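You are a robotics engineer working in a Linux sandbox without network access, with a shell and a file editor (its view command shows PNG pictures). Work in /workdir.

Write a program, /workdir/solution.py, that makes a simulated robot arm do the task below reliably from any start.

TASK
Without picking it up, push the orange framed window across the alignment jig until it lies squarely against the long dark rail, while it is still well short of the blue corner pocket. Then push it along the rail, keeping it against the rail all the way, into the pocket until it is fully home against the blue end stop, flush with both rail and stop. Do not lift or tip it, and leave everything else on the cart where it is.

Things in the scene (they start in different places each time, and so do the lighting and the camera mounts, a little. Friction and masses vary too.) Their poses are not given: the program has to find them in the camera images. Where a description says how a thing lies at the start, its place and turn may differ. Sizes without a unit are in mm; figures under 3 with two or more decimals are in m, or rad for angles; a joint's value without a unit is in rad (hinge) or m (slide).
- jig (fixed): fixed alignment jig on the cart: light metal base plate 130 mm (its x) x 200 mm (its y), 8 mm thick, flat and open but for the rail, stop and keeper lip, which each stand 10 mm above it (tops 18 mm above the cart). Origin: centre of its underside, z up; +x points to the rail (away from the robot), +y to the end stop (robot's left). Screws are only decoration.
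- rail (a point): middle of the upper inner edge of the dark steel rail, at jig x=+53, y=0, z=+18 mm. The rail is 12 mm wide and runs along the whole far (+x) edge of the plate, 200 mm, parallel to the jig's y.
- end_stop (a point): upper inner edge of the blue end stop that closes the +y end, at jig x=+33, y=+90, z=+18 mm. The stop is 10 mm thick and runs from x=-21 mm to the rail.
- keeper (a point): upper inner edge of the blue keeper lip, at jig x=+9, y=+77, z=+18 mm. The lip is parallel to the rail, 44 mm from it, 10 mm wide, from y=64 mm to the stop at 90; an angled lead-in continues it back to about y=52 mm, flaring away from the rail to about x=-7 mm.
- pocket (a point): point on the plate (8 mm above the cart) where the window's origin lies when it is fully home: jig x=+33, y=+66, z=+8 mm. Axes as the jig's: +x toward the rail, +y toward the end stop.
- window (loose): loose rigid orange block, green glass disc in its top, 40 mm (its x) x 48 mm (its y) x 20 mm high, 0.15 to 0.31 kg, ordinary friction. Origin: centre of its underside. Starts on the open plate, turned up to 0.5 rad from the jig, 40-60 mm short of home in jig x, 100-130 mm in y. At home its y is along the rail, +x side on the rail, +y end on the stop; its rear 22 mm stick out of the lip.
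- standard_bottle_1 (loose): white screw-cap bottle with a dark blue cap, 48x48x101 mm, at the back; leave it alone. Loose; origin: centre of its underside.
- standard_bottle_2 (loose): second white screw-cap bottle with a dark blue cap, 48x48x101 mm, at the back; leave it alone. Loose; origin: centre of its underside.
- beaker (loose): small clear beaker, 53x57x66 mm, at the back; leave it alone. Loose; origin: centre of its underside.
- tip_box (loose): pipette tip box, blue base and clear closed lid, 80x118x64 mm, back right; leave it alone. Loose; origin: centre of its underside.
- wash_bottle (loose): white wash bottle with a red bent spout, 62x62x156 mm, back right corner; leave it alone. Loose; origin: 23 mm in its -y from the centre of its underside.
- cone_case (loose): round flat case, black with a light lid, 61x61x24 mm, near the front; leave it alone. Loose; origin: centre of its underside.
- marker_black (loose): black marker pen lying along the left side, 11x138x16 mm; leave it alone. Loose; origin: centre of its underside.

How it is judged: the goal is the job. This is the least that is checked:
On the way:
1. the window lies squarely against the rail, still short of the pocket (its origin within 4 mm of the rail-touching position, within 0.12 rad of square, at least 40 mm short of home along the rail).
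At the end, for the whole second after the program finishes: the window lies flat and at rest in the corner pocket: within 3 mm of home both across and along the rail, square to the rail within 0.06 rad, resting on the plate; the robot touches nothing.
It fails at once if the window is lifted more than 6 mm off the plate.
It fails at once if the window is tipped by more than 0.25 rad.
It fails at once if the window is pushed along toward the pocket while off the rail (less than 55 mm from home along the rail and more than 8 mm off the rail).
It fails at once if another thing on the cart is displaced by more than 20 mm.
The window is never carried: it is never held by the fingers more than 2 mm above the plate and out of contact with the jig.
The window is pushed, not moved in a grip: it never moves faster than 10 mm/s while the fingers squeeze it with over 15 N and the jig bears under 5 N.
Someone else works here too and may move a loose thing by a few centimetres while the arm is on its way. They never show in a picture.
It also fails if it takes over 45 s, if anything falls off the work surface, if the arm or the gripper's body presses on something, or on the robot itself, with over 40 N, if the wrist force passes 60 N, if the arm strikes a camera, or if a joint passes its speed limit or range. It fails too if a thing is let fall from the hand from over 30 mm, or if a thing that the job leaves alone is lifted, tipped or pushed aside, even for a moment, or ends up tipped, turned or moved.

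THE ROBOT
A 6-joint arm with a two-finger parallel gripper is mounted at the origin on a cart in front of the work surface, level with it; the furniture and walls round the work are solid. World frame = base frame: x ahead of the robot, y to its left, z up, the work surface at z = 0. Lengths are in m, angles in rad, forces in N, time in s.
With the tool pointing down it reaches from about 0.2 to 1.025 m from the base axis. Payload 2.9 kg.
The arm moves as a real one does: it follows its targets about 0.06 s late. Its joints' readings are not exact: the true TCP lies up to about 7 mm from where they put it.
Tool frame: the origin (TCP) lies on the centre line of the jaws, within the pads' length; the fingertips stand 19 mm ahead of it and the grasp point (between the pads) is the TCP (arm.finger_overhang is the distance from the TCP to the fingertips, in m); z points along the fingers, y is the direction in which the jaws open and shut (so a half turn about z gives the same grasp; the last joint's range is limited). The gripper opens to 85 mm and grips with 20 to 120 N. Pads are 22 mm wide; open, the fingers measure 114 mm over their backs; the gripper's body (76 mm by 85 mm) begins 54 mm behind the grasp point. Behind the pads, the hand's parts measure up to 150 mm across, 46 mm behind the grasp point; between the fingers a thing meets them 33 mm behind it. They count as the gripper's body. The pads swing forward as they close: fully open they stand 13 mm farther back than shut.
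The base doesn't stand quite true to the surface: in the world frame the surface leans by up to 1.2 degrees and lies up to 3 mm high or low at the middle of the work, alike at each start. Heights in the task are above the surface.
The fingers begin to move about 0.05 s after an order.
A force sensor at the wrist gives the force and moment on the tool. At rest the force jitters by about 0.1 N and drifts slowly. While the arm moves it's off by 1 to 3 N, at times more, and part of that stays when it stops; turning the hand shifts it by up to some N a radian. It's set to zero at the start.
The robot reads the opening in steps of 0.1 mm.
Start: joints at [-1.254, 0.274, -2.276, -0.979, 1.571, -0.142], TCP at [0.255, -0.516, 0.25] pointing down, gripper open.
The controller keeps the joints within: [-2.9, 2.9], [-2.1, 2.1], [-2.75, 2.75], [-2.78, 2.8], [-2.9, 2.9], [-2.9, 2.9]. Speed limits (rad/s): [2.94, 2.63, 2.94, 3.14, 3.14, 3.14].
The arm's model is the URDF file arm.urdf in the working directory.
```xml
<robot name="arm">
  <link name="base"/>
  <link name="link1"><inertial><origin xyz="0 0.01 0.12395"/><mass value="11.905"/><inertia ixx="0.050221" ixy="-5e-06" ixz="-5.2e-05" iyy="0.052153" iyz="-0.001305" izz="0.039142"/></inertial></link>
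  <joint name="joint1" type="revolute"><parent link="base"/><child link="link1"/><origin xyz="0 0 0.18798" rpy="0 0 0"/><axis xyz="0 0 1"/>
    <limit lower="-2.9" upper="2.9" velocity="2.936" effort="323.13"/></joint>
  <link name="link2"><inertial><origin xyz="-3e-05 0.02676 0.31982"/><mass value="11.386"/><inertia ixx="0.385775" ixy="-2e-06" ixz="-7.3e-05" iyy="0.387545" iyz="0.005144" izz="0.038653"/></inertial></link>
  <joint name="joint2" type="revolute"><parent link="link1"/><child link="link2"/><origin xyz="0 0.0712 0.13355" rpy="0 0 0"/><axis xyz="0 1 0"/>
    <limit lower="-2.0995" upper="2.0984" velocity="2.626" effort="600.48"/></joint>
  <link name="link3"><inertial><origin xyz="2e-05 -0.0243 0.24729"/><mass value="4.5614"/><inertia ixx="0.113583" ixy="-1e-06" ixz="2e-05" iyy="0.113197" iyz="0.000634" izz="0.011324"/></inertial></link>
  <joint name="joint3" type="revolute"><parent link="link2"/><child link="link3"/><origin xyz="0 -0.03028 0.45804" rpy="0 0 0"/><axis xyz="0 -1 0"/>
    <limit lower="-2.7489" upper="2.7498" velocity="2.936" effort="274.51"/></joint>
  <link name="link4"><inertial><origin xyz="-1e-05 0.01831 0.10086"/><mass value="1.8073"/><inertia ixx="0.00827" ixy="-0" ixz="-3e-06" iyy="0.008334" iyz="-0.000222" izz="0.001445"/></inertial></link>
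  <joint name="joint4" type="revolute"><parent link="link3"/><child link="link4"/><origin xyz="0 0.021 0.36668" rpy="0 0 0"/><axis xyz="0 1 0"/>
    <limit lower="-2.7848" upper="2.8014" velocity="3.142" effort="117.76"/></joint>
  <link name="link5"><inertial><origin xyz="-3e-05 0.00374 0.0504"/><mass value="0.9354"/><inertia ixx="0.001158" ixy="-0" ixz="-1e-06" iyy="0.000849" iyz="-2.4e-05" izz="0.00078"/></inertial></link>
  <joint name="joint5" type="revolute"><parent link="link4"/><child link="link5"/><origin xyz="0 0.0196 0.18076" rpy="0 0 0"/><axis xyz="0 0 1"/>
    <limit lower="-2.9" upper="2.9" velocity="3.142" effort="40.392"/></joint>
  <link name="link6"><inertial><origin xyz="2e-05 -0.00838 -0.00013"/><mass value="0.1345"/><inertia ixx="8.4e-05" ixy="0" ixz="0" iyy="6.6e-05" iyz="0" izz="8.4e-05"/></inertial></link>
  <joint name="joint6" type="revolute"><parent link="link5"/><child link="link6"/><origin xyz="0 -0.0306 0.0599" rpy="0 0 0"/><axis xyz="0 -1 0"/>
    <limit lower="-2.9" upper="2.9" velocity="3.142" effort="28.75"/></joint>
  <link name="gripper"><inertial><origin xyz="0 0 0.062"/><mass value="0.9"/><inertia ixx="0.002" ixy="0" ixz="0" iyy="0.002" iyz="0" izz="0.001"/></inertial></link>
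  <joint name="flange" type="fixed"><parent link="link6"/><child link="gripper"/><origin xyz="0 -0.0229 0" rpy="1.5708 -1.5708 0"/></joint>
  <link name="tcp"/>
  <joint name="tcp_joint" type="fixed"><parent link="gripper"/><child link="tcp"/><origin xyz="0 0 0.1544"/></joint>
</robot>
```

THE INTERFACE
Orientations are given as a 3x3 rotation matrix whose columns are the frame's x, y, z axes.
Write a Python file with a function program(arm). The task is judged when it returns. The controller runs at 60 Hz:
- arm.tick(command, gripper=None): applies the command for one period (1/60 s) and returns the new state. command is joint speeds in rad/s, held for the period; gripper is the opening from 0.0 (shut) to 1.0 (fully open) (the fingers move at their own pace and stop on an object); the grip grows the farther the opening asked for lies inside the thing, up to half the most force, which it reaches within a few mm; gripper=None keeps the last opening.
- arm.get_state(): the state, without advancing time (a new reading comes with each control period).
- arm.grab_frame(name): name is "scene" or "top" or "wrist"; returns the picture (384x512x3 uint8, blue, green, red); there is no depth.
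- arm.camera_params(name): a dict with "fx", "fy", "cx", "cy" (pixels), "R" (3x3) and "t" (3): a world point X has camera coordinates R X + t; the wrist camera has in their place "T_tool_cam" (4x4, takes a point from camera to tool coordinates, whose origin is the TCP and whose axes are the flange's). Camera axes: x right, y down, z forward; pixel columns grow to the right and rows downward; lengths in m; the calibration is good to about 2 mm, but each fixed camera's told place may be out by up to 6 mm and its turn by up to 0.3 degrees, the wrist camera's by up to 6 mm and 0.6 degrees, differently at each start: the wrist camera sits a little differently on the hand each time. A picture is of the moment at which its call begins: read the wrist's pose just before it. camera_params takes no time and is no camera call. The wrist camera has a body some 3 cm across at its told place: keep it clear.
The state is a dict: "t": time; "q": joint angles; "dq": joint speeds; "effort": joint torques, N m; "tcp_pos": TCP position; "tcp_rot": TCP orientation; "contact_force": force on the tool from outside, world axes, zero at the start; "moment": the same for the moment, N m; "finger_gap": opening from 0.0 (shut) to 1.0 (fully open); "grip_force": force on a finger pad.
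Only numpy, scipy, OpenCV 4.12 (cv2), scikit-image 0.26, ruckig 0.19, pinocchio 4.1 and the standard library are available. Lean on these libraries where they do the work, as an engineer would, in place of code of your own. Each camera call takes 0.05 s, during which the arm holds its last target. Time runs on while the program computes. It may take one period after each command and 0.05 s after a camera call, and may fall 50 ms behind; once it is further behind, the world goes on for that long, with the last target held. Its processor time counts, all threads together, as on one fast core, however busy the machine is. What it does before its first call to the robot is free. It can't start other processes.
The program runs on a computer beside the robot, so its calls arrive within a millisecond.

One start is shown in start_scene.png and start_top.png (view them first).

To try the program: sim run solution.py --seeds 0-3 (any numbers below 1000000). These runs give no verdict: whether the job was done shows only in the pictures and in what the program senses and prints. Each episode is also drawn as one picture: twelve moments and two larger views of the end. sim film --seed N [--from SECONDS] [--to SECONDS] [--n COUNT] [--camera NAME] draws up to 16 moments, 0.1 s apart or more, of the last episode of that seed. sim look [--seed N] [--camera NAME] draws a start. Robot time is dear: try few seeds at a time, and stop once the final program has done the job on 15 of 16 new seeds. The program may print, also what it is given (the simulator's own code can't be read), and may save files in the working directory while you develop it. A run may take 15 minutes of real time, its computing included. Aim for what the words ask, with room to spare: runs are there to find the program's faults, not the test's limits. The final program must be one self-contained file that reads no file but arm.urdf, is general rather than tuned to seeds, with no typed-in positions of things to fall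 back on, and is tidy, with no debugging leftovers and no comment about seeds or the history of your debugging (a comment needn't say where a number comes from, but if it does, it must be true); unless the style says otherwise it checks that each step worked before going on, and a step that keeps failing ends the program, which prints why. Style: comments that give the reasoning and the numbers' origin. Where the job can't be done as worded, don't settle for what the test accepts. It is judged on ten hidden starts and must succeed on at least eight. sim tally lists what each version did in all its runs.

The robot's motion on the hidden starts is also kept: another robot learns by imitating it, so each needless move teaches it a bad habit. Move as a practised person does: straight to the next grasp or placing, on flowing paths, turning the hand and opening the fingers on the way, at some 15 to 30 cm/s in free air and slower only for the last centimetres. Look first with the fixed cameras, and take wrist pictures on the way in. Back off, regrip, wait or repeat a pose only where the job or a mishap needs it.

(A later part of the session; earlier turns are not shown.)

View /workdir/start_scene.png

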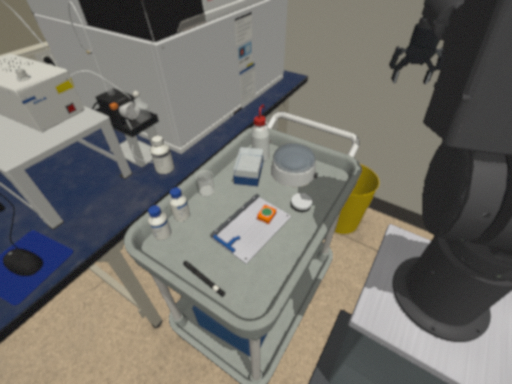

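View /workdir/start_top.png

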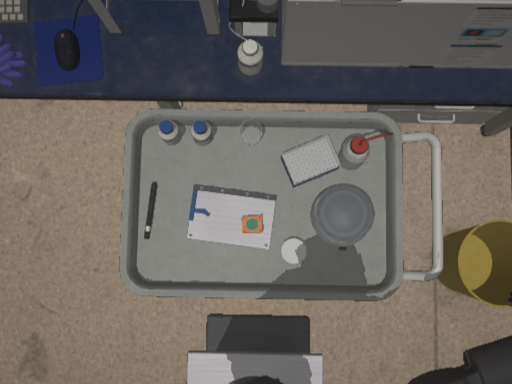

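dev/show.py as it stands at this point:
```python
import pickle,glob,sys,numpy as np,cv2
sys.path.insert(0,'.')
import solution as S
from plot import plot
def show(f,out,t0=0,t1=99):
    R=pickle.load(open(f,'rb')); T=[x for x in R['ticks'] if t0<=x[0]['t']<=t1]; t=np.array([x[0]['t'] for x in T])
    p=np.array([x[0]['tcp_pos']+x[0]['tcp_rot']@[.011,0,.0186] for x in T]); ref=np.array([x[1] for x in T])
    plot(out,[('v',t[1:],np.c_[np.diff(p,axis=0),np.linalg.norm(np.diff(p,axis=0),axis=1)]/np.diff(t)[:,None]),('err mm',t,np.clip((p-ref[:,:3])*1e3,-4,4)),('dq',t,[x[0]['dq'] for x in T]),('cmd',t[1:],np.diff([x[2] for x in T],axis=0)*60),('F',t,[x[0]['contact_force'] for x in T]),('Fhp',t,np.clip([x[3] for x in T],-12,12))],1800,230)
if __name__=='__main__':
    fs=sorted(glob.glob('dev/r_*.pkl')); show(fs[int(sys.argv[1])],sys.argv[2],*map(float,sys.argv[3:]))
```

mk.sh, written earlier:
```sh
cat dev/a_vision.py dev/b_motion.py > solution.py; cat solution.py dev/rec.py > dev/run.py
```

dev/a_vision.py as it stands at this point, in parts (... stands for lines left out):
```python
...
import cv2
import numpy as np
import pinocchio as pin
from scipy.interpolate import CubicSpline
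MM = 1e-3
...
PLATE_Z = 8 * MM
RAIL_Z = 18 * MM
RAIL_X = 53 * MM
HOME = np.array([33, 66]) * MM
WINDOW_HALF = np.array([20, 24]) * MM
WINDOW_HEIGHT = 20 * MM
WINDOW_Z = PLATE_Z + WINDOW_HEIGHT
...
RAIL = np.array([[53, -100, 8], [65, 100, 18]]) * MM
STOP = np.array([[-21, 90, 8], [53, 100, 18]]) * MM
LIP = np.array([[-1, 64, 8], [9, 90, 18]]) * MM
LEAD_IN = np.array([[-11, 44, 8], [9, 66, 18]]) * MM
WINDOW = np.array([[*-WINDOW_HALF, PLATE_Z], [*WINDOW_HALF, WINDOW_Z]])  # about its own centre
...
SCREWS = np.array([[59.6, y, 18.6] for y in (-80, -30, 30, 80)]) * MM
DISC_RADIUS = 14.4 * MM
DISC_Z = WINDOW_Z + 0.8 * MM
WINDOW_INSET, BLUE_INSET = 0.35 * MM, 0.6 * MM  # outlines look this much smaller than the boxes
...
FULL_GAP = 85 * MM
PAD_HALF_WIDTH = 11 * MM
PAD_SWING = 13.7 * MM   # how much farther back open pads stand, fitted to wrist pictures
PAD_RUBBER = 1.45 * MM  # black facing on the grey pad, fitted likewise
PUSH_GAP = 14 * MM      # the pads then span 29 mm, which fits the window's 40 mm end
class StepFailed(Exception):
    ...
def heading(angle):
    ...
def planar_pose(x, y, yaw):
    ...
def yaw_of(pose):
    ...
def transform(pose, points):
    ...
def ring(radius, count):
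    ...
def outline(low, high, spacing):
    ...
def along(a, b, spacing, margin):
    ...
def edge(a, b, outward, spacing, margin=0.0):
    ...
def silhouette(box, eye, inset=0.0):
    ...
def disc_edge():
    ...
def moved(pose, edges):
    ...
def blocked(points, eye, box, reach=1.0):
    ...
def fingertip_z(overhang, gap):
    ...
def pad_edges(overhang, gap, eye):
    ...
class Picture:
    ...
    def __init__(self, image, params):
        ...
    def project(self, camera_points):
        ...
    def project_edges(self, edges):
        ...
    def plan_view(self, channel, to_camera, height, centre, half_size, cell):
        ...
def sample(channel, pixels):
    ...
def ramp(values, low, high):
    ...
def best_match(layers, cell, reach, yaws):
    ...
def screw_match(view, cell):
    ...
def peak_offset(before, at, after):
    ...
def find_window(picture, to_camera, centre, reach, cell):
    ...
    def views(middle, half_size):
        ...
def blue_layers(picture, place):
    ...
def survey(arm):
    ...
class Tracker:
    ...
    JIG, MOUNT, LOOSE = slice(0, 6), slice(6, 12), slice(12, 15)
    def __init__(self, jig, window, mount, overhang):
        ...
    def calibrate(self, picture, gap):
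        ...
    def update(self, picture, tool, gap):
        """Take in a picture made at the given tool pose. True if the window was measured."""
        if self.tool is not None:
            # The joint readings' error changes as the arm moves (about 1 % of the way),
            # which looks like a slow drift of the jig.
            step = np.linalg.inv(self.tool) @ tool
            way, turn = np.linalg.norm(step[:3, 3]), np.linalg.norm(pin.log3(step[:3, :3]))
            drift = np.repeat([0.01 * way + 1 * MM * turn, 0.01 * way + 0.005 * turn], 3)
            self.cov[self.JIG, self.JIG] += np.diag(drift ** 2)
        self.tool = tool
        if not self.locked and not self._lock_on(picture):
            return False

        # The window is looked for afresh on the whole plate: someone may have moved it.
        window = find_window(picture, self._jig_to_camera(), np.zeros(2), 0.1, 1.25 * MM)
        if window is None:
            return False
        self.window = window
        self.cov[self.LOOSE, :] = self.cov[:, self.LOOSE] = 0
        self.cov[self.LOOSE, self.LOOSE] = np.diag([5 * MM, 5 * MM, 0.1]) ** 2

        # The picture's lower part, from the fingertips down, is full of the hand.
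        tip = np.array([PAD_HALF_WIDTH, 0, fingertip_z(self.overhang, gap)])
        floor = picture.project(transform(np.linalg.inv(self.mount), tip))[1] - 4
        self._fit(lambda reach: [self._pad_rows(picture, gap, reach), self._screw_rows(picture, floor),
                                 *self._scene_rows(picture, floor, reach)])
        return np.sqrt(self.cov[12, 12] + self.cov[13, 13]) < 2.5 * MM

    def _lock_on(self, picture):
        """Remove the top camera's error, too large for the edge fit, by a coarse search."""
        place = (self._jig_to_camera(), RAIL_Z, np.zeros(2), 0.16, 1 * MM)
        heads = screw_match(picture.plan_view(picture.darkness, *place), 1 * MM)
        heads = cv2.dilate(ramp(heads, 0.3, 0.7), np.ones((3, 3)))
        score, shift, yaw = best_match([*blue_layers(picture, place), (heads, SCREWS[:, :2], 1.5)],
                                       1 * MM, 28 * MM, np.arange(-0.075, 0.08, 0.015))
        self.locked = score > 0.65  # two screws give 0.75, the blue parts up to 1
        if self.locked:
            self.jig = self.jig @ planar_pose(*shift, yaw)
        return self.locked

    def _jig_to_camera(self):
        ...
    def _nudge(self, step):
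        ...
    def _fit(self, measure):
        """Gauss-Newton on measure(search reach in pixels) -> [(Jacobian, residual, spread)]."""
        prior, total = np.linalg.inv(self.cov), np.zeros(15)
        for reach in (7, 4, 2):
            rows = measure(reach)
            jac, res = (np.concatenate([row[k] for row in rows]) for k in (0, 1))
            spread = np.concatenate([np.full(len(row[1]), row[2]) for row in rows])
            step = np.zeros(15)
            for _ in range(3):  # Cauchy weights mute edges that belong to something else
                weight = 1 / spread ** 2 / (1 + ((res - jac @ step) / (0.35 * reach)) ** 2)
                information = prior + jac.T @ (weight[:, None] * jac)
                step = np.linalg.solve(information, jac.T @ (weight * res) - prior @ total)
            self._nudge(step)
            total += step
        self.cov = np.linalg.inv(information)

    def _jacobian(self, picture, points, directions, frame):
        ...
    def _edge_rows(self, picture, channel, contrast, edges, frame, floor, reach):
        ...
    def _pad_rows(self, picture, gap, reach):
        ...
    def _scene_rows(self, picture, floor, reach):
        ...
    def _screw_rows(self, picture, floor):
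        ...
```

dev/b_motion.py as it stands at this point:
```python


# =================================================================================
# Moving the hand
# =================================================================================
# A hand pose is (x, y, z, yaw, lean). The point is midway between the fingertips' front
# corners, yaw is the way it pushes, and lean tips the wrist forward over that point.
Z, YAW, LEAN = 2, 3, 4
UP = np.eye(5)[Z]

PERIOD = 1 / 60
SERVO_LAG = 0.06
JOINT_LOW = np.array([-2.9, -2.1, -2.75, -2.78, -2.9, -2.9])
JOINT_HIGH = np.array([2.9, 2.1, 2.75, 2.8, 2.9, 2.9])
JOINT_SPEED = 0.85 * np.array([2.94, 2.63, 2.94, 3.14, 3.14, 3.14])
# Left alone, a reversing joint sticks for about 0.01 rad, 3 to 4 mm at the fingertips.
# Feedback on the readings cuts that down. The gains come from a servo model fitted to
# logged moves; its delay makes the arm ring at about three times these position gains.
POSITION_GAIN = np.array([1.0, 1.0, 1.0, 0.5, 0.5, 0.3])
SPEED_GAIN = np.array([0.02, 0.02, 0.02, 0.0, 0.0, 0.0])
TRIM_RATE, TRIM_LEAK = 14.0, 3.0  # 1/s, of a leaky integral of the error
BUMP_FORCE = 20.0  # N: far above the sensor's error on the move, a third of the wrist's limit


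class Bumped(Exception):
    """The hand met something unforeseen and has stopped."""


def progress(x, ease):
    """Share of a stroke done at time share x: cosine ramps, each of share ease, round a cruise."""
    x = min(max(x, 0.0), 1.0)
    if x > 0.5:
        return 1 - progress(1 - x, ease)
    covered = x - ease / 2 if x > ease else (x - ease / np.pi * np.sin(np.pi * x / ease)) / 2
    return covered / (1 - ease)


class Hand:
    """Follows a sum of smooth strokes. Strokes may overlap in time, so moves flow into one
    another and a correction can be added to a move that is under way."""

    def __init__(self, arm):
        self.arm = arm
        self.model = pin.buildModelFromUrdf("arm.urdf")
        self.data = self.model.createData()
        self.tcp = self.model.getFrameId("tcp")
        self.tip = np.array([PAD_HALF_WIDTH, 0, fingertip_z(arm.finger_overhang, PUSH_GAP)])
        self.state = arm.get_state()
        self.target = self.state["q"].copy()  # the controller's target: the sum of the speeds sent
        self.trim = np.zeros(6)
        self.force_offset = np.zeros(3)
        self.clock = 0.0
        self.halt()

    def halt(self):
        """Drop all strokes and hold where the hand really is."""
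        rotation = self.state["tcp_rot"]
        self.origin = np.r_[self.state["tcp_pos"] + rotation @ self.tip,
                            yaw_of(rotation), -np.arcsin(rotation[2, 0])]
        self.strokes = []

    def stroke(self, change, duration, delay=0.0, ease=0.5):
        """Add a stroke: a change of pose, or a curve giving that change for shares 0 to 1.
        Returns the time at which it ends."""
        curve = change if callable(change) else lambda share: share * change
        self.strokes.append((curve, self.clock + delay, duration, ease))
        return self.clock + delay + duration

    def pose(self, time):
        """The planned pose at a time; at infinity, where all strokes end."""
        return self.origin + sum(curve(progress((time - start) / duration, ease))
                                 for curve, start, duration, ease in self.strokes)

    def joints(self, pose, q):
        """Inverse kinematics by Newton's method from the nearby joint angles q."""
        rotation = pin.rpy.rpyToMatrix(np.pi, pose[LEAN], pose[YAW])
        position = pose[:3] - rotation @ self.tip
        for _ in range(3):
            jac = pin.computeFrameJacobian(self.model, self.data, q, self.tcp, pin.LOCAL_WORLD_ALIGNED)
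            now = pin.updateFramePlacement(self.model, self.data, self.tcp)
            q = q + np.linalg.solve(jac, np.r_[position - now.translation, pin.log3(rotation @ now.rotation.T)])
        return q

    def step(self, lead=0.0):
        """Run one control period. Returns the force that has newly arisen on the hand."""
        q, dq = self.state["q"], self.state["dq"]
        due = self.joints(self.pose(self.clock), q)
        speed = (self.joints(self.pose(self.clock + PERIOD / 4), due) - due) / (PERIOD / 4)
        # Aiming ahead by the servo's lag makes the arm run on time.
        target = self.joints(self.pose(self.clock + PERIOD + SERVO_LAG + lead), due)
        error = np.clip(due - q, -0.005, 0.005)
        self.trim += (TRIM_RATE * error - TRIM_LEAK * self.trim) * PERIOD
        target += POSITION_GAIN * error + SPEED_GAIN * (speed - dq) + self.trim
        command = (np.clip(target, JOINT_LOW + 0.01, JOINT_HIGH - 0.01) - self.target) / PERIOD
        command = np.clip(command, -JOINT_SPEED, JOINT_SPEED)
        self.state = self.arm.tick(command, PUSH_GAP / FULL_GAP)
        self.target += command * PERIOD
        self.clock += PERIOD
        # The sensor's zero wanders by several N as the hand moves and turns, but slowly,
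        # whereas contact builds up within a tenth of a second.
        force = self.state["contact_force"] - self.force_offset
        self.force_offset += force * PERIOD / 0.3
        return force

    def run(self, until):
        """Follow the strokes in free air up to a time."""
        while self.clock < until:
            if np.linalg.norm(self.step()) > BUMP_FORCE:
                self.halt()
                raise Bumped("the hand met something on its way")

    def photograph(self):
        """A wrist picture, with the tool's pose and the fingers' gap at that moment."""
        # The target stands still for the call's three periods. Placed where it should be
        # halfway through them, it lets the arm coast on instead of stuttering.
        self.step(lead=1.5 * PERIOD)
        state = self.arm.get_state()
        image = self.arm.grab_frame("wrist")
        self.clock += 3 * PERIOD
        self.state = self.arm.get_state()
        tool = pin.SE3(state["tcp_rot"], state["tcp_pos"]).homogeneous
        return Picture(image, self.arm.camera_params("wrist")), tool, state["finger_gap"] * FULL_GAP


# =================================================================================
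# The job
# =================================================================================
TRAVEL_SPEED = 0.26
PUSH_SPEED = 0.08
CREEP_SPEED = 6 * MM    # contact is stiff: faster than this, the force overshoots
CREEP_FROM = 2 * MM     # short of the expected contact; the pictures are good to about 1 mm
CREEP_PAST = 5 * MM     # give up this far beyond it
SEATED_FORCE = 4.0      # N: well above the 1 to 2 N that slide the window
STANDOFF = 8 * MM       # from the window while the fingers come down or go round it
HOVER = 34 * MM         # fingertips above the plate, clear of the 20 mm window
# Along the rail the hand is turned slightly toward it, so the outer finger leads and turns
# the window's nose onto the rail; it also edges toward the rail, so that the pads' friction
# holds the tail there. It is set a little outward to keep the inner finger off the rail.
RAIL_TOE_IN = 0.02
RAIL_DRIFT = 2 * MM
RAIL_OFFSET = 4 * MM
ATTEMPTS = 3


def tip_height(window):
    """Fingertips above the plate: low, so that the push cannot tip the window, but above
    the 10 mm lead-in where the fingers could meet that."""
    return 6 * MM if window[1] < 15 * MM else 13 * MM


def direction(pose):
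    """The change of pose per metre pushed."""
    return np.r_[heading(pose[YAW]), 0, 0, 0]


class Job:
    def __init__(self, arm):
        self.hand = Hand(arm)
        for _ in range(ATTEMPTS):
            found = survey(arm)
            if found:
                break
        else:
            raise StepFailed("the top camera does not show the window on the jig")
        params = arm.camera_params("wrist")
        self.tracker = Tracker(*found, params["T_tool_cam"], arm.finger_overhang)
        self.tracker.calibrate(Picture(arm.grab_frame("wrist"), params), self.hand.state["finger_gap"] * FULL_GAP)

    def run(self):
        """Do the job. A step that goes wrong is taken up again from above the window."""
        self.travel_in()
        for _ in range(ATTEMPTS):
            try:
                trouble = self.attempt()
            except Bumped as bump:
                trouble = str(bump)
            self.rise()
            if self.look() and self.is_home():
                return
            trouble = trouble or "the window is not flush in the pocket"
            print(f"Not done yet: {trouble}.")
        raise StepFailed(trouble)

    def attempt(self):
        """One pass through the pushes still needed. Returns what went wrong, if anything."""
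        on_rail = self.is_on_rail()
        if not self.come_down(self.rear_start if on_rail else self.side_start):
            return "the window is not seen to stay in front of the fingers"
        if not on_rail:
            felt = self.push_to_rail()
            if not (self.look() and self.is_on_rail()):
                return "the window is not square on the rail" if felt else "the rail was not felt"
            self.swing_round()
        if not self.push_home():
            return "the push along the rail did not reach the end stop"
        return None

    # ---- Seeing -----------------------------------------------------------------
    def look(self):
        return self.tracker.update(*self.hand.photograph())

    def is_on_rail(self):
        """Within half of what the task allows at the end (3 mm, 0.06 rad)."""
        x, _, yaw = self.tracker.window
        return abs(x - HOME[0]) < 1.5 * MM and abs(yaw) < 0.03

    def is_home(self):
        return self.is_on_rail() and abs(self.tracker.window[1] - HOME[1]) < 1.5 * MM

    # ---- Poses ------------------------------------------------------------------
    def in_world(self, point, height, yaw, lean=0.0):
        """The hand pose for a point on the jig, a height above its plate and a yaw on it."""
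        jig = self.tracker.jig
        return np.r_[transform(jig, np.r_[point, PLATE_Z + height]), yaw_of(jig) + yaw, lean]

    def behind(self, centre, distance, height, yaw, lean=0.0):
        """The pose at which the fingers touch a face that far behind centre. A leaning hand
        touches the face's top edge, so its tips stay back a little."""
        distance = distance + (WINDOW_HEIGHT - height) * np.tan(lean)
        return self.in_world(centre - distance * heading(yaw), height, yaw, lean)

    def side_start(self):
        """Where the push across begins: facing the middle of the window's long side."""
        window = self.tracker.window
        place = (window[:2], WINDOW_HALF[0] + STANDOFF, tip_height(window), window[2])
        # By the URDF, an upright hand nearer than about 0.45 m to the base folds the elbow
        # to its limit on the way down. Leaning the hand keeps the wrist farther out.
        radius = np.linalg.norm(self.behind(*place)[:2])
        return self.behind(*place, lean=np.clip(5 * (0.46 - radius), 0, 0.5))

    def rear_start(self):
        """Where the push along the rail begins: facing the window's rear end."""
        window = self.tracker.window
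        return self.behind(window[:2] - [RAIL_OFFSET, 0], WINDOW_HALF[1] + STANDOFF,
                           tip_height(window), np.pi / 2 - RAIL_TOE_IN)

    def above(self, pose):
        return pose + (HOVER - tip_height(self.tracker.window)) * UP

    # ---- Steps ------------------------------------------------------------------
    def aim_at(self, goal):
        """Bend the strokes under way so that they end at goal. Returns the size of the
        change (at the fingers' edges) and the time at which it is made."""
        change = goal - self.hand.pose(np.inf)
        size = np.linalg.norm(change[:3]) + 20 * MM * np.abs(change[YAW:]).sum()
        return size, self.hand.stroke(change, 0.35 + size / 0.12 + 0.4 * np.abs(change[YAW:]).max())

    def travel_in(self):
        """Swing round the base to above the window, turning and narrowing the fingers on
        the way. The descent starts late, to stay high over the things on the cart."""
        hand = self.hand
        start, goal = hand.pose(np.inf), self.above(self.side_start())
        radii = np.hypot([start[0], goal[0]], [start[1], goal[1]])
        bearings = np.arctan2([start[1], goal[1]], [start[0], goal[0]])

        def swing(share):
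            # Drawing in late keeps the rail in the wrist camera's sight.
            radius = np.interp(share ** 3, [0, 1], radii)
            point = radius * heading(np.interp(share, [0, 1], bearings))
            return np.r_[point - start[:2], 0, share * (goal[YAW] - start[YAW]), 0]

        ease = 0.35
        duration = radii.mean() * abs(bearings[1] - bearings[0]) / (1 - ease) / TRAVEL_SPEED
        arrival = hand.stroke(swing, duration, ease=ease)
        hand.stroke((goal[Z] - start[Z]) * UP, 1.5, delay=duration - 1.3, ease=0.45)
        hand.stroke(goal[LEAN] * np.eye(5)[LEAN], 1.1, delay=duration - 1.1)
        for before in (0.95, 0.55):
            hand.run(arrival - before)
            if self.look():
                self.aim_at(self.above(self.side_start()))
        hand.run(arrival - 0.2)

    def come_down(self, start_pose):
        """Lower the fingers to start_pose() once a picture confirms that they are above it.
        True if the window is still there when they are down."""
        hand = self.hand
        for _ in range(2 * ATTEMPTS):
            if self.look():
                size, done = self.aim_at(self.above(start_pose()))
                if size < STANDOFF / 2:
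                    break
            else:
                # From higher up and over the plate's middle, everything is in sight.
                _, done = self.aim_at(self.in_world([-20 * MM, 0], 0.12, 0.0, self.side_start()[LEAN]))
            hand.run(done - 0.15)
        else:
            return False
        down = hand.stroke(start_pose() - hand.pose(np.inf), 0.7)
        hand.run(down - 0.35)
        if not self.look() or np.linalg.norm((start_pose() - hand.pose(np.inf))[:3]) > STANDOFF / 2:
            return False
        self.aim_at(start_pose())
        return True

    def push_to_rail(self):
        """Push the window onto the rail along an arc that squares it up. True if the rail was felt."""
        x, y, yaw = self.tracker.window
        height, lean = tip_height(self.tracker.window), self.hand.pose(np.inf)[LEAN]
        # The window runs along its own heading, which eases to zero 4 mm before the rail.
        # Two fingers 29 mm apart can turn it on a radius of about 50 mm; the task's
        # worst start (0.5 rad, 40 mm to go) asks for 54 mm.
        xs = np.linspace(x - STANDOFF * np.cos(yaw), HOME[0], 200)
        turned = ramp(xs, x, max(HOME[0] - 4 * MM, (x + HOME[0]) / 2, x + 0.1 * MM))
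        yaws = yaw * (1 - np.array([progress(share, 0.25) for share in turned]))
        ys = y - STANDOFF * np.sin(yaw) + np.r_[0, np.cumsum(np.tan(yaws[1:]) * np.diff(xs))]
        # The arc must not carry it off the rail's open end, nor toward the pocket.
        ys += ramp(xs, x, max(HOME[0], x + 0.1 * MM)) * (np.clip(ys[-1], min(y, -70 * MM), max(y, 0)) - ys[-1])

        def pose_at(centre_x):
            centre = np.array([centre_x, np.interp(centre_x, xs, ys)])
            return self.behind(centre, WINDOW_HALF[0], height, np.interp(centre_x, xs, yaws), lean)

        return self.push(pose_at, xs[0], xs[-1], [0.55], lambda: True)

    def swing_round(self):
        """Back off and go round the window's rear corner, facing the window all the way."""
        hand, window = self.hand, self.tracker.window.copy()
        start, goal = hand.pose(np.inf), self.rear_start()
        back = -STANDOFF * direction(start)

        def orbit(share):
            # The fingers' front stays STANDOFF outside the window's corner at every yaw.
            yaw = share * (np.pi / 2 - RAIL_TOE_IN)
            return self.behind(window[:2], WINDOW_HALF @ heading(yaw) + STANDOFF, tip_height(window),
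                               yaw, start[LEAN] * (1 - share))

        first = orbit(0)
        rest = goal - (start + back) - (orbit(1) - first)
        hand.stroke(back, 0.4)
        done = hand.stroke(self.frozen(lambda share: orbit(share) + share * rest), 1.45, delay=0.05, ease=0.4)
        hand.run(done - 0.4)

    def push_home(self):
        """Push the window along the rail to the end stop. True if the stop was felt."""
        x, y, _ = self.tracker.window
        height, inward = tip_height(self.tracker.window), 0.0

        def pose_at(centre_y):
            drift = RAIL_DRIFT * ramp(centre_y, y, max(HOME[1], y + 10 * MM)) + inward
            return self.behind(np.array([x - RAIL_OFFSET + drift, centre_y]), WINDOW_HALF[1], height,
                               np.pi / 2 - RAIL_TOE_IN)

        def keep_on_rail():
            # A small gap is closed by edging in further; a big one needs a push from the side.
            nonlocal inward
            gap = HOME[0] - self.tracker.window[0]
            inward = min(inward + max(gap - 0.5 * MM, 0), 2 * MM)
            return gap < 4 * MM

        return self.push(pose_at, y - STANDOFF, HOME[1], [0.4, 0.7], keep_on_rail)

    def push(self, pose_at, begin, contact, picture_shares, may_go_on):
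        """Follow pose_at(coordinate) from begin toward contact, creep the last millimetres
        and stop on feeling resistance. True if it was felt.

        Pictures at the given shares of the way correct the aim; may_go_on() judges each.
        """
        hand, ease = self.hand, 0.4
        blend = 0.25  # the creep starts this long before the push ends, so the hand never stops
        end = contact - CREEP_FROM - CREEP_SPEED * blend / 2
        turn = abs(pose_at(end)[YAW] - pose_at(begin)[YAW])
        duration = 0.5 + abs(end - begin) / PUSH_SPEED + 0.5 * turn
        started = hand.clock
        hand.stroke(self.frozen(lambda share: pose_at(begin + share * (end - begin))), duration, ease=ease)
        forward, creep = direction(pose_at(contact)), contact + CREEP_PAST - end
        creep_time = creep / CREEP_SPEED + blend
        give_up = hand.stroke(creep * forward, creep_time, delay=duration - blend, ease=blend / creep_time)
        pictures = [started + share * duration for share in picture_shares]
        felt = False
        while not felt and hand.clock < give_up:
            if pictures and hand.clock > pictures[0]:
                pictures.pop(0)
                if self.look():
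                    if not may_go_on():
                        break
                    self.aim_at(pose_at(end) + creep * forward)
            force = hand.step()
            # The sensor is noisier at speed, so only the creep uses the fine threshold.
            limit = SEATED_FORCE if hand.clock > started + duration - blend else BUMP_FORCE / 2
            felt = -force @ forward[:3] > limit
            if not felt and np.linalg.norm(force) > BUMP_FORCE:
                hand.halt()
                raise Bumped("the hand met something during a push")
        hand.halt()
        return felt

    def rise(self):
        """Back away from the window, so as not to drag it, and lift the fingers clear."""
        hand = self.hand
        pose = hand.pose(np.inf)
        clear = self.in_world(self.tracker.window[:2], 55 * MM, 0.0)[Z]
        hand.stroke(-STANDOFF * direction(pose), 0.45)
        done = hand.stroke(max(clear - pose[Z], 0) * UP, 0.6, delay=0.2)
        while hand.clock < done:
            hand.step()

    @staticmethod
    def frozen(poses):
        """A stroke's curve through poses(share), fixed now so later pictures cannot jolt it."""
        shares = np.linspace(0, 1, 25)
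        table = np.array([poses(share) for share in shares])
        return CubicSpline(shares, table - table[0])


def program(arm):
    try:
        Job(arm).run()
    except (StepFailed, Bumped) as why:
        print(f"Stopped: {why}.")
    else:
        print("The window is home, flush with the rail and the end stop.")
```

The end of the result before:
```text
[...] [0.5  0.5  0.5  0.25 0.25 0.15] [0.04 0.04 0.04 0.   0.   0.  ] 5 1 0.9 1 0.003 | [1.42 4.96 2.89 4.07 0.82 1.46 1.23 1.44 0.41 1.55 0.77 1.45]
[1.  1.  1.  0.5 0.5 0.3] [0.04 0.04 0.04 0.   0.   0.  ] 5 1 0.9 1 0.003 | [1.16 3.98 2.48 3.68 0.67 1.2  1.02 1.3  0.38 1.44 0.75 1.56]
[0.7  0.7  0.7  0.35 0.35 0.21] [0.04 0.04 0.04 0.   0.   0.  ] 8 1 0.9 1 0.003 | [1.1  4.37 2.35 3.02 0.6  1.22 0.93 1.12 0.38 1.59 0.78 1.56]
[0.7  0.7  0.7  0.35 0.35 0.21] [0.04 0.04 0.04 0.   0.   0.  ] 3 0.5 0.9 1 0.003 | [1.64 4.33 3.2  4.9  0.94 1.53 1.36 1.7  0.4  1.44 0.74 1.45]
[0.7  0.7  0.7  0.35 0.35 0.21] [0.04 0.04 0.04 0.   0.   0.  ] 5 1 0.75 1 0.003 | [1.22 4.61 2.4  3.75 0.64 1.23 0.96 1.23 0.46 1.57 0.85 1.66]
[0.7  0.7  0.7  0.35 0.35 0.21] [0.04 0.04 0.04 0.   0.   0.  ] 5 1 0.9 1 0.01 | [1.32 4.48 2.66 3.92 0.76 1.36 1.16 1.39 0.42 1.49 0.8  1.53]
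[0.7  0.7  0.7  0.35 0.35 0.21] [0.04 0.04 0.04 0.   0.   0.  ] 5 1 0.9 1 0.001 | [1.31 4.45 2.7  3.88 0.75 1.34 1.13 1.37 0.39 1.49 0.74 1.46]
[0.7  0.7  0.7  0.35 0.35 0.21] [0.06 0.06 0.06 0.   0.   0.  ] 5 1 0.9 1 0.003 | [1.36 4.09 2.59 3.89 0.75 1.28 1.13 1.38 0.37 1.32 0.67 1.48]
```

```bash
cd /workdir; python3 - <<'E'
def rep(a,b):
    global s
    assert a in s,a
    s=s.replace(a,b)
def sub(a,b,new):
    global s
    i=s.index(a); j=s.index(b,i); s=s[:i]+new+s[j:]
s=open('dev/a_vision.py').read()
rep("[[59.6, y","[[59.4, y")
sub("        self._fit(lambda reach: [self._pad_rows(picture, gap, reach), self._screw","    def _lock_on",'''        jac = self._fit(lambda reach: [self._pad_rows(picture, gap, reach), self._screw_rows(picture, floor),
                                       *self._scene_rows(picture, floor, reach)])
        # The glass alone gives 40 samples, so 50 mean that the frame was matched as well.
        return jac[:, self.LOOSE].any(1).sum() >= 50

''')
rep('''-> [(Jacobian, residual, spread)]."""''','''-> [(Jacobian, residual, spread)].
        Returns the Jacobian of the samples that matched in the end."""''')
rep("        self.cov = np.linalg.inv(information)\n","        self.cov = np.linalg.inv(information)\n        return jac\n")
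open('dev/a_vision.py','w').write(s)
s=open('dev/b_motion.py').read()
sub("# Left alone, a rev","BUMP_FORCE =",'''# Left alone, a reversing joint sticks for about 0.01 rad, 3 to 4 mm at the fingertips:
# enough to drag the window off the rail. So the target is offset by what friction and
# inertia will cost, and feedback on the readings takes up the rest. The numbers come from
# a servo model fitted to logged moves; the arm rings at position gains of 3 to 4.
FRICTION_OFFSET = np.array([2.5, 4.4, 4.1, 3.1, 3.8, 4.0]) * 1e-3  # 0.9 x friction / stiffness
INERTIA_OFFSET = np.array([1.3, 2.5, 2.0, 0.0, 0.0, 0.0]) * 1e-3   # s^2
POSITION_GAIN = np.array([0.8, 0.8, 0.8, 0.4, 0.4, 0.25])
SPEED_GAIN = np.array([0.04, 0.05, 0.04, 0.0, 0.0, 0.0])
TRIM_RATE, TRIM_LEAK = 8.0, 0.5  # 1/s, of a leaky integral of the error
''')
rep("        self.trim = np.zeros(6)\n","        self.trim = np.zeros(6)\n        self.sense = np.zeros(6)  # -1 to 1: the way each joint is, or last was, turning\n")
sub("        due = self.joints(self.pose(self.clock), q)","        command = (np.clip",'''        due, due_speed, _ = self.joint_motion(self.clock, q)
        # Aiming ahead by the servo's lag makes the arm run on time.
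        target, speed, acceleration = self.joint_motion(self.clock + PERIOD + SERVO_LAG + lead, due)
        self.sense += 0.5 * (np.sign(speed) - self.sense) * ramp(np.abs(speed), 0, 0.003)
        error = np.clip(due - q, -0.005, 0.005)
        self.trim += (TRIM_RATE * error - TRIM_LEAK * self.trim) * PERIOD
        target += FRICTION_OFFSET * self.sense + INERTIA_OFFSET * acceleration
        target += POSITION_GAIN * error + SPEED_GAIN * (due_speed - dq) + self.trim
''')
rep("    def step(self, lead",'''    def joint_motion(self, time, q):
        """The planned joint angles, speeds and accelerations at a time."""
        before, now, after = (self.joints(self.pose(time + k * PERIOD), q) for k in (-1, 0, 1))
        return now, (after - before) / (2 * PERIOD), (after - 2 * now + before) / PERIOD ** 2

    def step(self, lead''')
rep("RAIL_DRIFT = 2 * MM\nRAIL_OFFSET = 4 * MM","RAIL_DRIFT = 4 * MM\nRAIL_OFFSET = 5 * MM")
sub("    def side_start","    def rear_start",'''    def side_start(self):
        """Where the push across begins: facing the middle of the window's long side."""
        window = self.tracker.window
        place = (window[:2], WINDOW_HALF[0] + STANDOFF, tip_height(window), window[2])
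        return self.behind(*place, lean_for(self.behind(*place)))

''')
rep("def direction(pose):",'''def lean_for(pose):
    """By the URDF, an upright hand nearer than about 0.45 m to the base folds the elbow to its
    limit on the way down. This much lean keeps the elbow some 0.05 rad clear of it."""
    return np.clip(5 * (0.46 - np.linalg.norm(pose[:2])), 0, 0.5)


def direction(pose):''')
rep('''                _, done = self.aim_at(self.in_world([-20 * MM, 0], 0.12, 0.0, self.side_start()[LEAN]))
''','''                lookout = self.in_world([10 * MM, -20 * MM], 0.15, 0.0)
                lookout[LEAN] = lean_for(lookout)
                _, done = self.aim_at(lookout)
''')
rep("return self.push(pose_at, xs[0], xs[-1], [0.55], lambda: True)","return self.push(pose_at, xs[0], xs[-1], [0.62], lambda goal: goal)")
sub("        height, inward = tip","    def push(self",'''        height = tip_height(self.tracker.window)

        def pose_at(centre_y):
            drift = RAIL_DRIFT * ramp(centre_y, y, max(HOME[1], y + 10 * MM))
            return self.behind(np.array([x - RAIL_OFFSET + drift, centre_y]), WINDOW_HALF[1], height,
                               np.pi / 2 - RAIL_TOE_IN)

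        def keep_on_rail(goal):
            # The pads drag the window with them, so sideways the hand only edges in, by the
            # gap that is seen. A big gap needs a new push from the side.
            gap = HOME[0] - self.tracker.window[0]
            if gap > 4 * MM:
                return None
            inward = direction(self.in_world(HOME, 0, 0))
            return goal + (np.clip(gap, 0, 2 * MM) - (goal - self.hand.pose(np.inf)) @ inward) * inward

        return self.push(pose_at, y - STANDOFF, HOME[1], [0.35, 0.68], keep_on_rail)

''')
rep("picture_shares, may_go_on)","picture_shares, review)")
rep("Pictures at the given shares of the way correct the aim; may_go_on() judges each.","Pictures at the given shares of the time correct the goal. review(goal) may amend\n        the corrected goal, or return None to break off.")
rep('''                    if not may_go_on():
                        break
                    self.aim_at(pose_at(end) + creep * forward)
''','''                    goal = review(pose_at(end) + creep * forward)
                    if goal is None:
                        break
                    self.aim_at(goal)
''')
rep("1.5, delay=duration - 1.3, ease=0.45)","1.7, delay=duration - 1.4, ease=0.4)")
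rep("for before in (0.95, 0.55)","for before in (0.98, 0.5)")
rep("hand.run(arrival - 0.2)","hand.run(arrival - 0.1)")
open('dev/b_motion.py','w').write(s)
E
sh dev/mk.sh; python3 dev/t_kin.py | tail -4; sim run dev/run.py --seeds 39;  sim run dev/run.py --seeds 20; python3 dev/show.py -2 dev/pl.png
```

View /workdir/dev/pl.png

```text
[ 0.395 -0.071 -0.595 -2.707  2.583  0.014  0.     1.903  0.269  0.113  9.133  1.406]
[ 0.569  0.084  0.769 -2.458  6.117  0.162  0.455  2.441  0.351  0.232 10.717  2.122]
lockable [np.float64(0.93), np.float64(0.465), np.float64(0.225), np.float64(0.16), np.float64(0.985), np.float64(1.0), np.float64(0.62), np.float64(1.0), np.float64(1.0)] any 0.93
screws [0.965 0.65  0.34  0.28  1.    1.    1.    1.    1.   ] window min [4 8 8 8 0 7 1 0 8] [7.865 8.    8.    8.    1.905 7.    3.465 0.    8.   ]
seed 39: ran (11.4 s, 0.05 s of it while the program computed)
  peaks (forces smoothed over 0.04 s; joint_speed as a share of its limit): {'wrist_N': 8.96, 'joint_speed': 0.64}
  printed:
    The window is home, flush with the rail and the end stop.
    dev/r_1799219922328.pkl
    2.45 1 win  -15.2  -59.7  0.623  tip   30.7 -185.4 205.2  jig 428.6 85.5 -4.8 0.087
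    2.93 1 win  -15.1  -62.1  0.625  tip  -28.9  -92.9 113.1  jig 428.3 85.4 -5.1 0.088
    3.33 1 win  -14.6  -62.5  0.624  tip  -42.0  -81.4  46.9  jig 428.3 85.4 -4.2 0.088
    3.77 1 win  -14.4  -62.5  0.623  tip  -40.3  -81.4  17.9  jig 428.2 85.3 -4.1 0.089
    4.73 1 win   15.0  -46.1  0.155  tip   -8.3  -49.6   5.6  jig 428.9 83.2 -3.4 0.091
    5.80 1 win   33.0  -47.6 -0.005  tip    9.6  -47.4   5.9  jig 428.8 83.2 -3.3 0.092
    7.68 1 win   32.9  -22.8 -0.010  tip   26.3  -46.4   4.8  jig 430.1 83.0 -2.7 0.091
    8.35 1 win   33.1   41.9  0.000  tip   30.3   18.0   6.4  jig 429.9 82.6 -2.6 0.090
    10.05 1 win   33.0   65.9  0.009  tip   30.8   32.9  56.7  jig 429.6 82.6 -2.6 0.090
    come_down end True@3.77; push_to_rail end True@5.73; swing_round end None@6.92; push_home end True@9.18; rise end None@9.98;
seed 39 drawn, picture: /workdir/pics/film_8_39.png
1 run
seed 20: ran (11.3 s)
  peaks (forces smoothed over 0.04 s; joint_speed as a share of its limit): {'wrist_N': 7.67, 'joint_speed': 0.62}
  printed:
    The window is home, flush with the rail and the end stop.
    dev/r_1799219952461.pkl
    2.57 1 win  -10.3  -58.9  0.334  tip   47.8 -154.1 206.0  jig 461.2 79.7 -5.2 -0.177
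    3.05 1 win   -9.3  -60.9  0.334  tip  -25.2  -79.0 112.7  jig 461.1 79.4 -4.7 -0.175
    3.45 1 win   -8.6  -61.1  0.334  tip  -38.6  -71.5  47.8  jig 461.1 79.1 -4.2 -0.174
    3.88 1 win   -8.3  -61.0  0.337  tip  -37.8  -71.0  17.9  jig 461.0 79.0 -4.2 -0.174
    4.73 1 win   15.9  -52.2  0.084  tip   -6.4  -54.7   6.1  jig 462.4 77.2 -4.1 -0.173
    5.65 1 win   33.0  -54.5 -0.005  tip   10.6  -55.1   5.9  jig 462.3 77.2 -4.0 -0.171
    7.57 1 win   33.4  -28.0 -0.001  tip   27.9  -51.8   5.4  jig 463.1 77.1 -2.9 -0.171
    8.25 1 win   33.2   40.4  0.005  tip   29.8   16.6   6.5  jig 463.0 76.6 -3.2 -0.174
    10.00 1 win   33.1   65.9  0.007  tip   31.6   33.0  56.6  jig 462.6 76.4 -3.2 -0.174
    come_down end True@3.88; push_to_rail end True@5.58; swing_round end None@6.77; push_home end True@9.13; rise end None@9.93;
seed 20 drawn, picture: /workdir/pics/film_9_20.png
1 run
```

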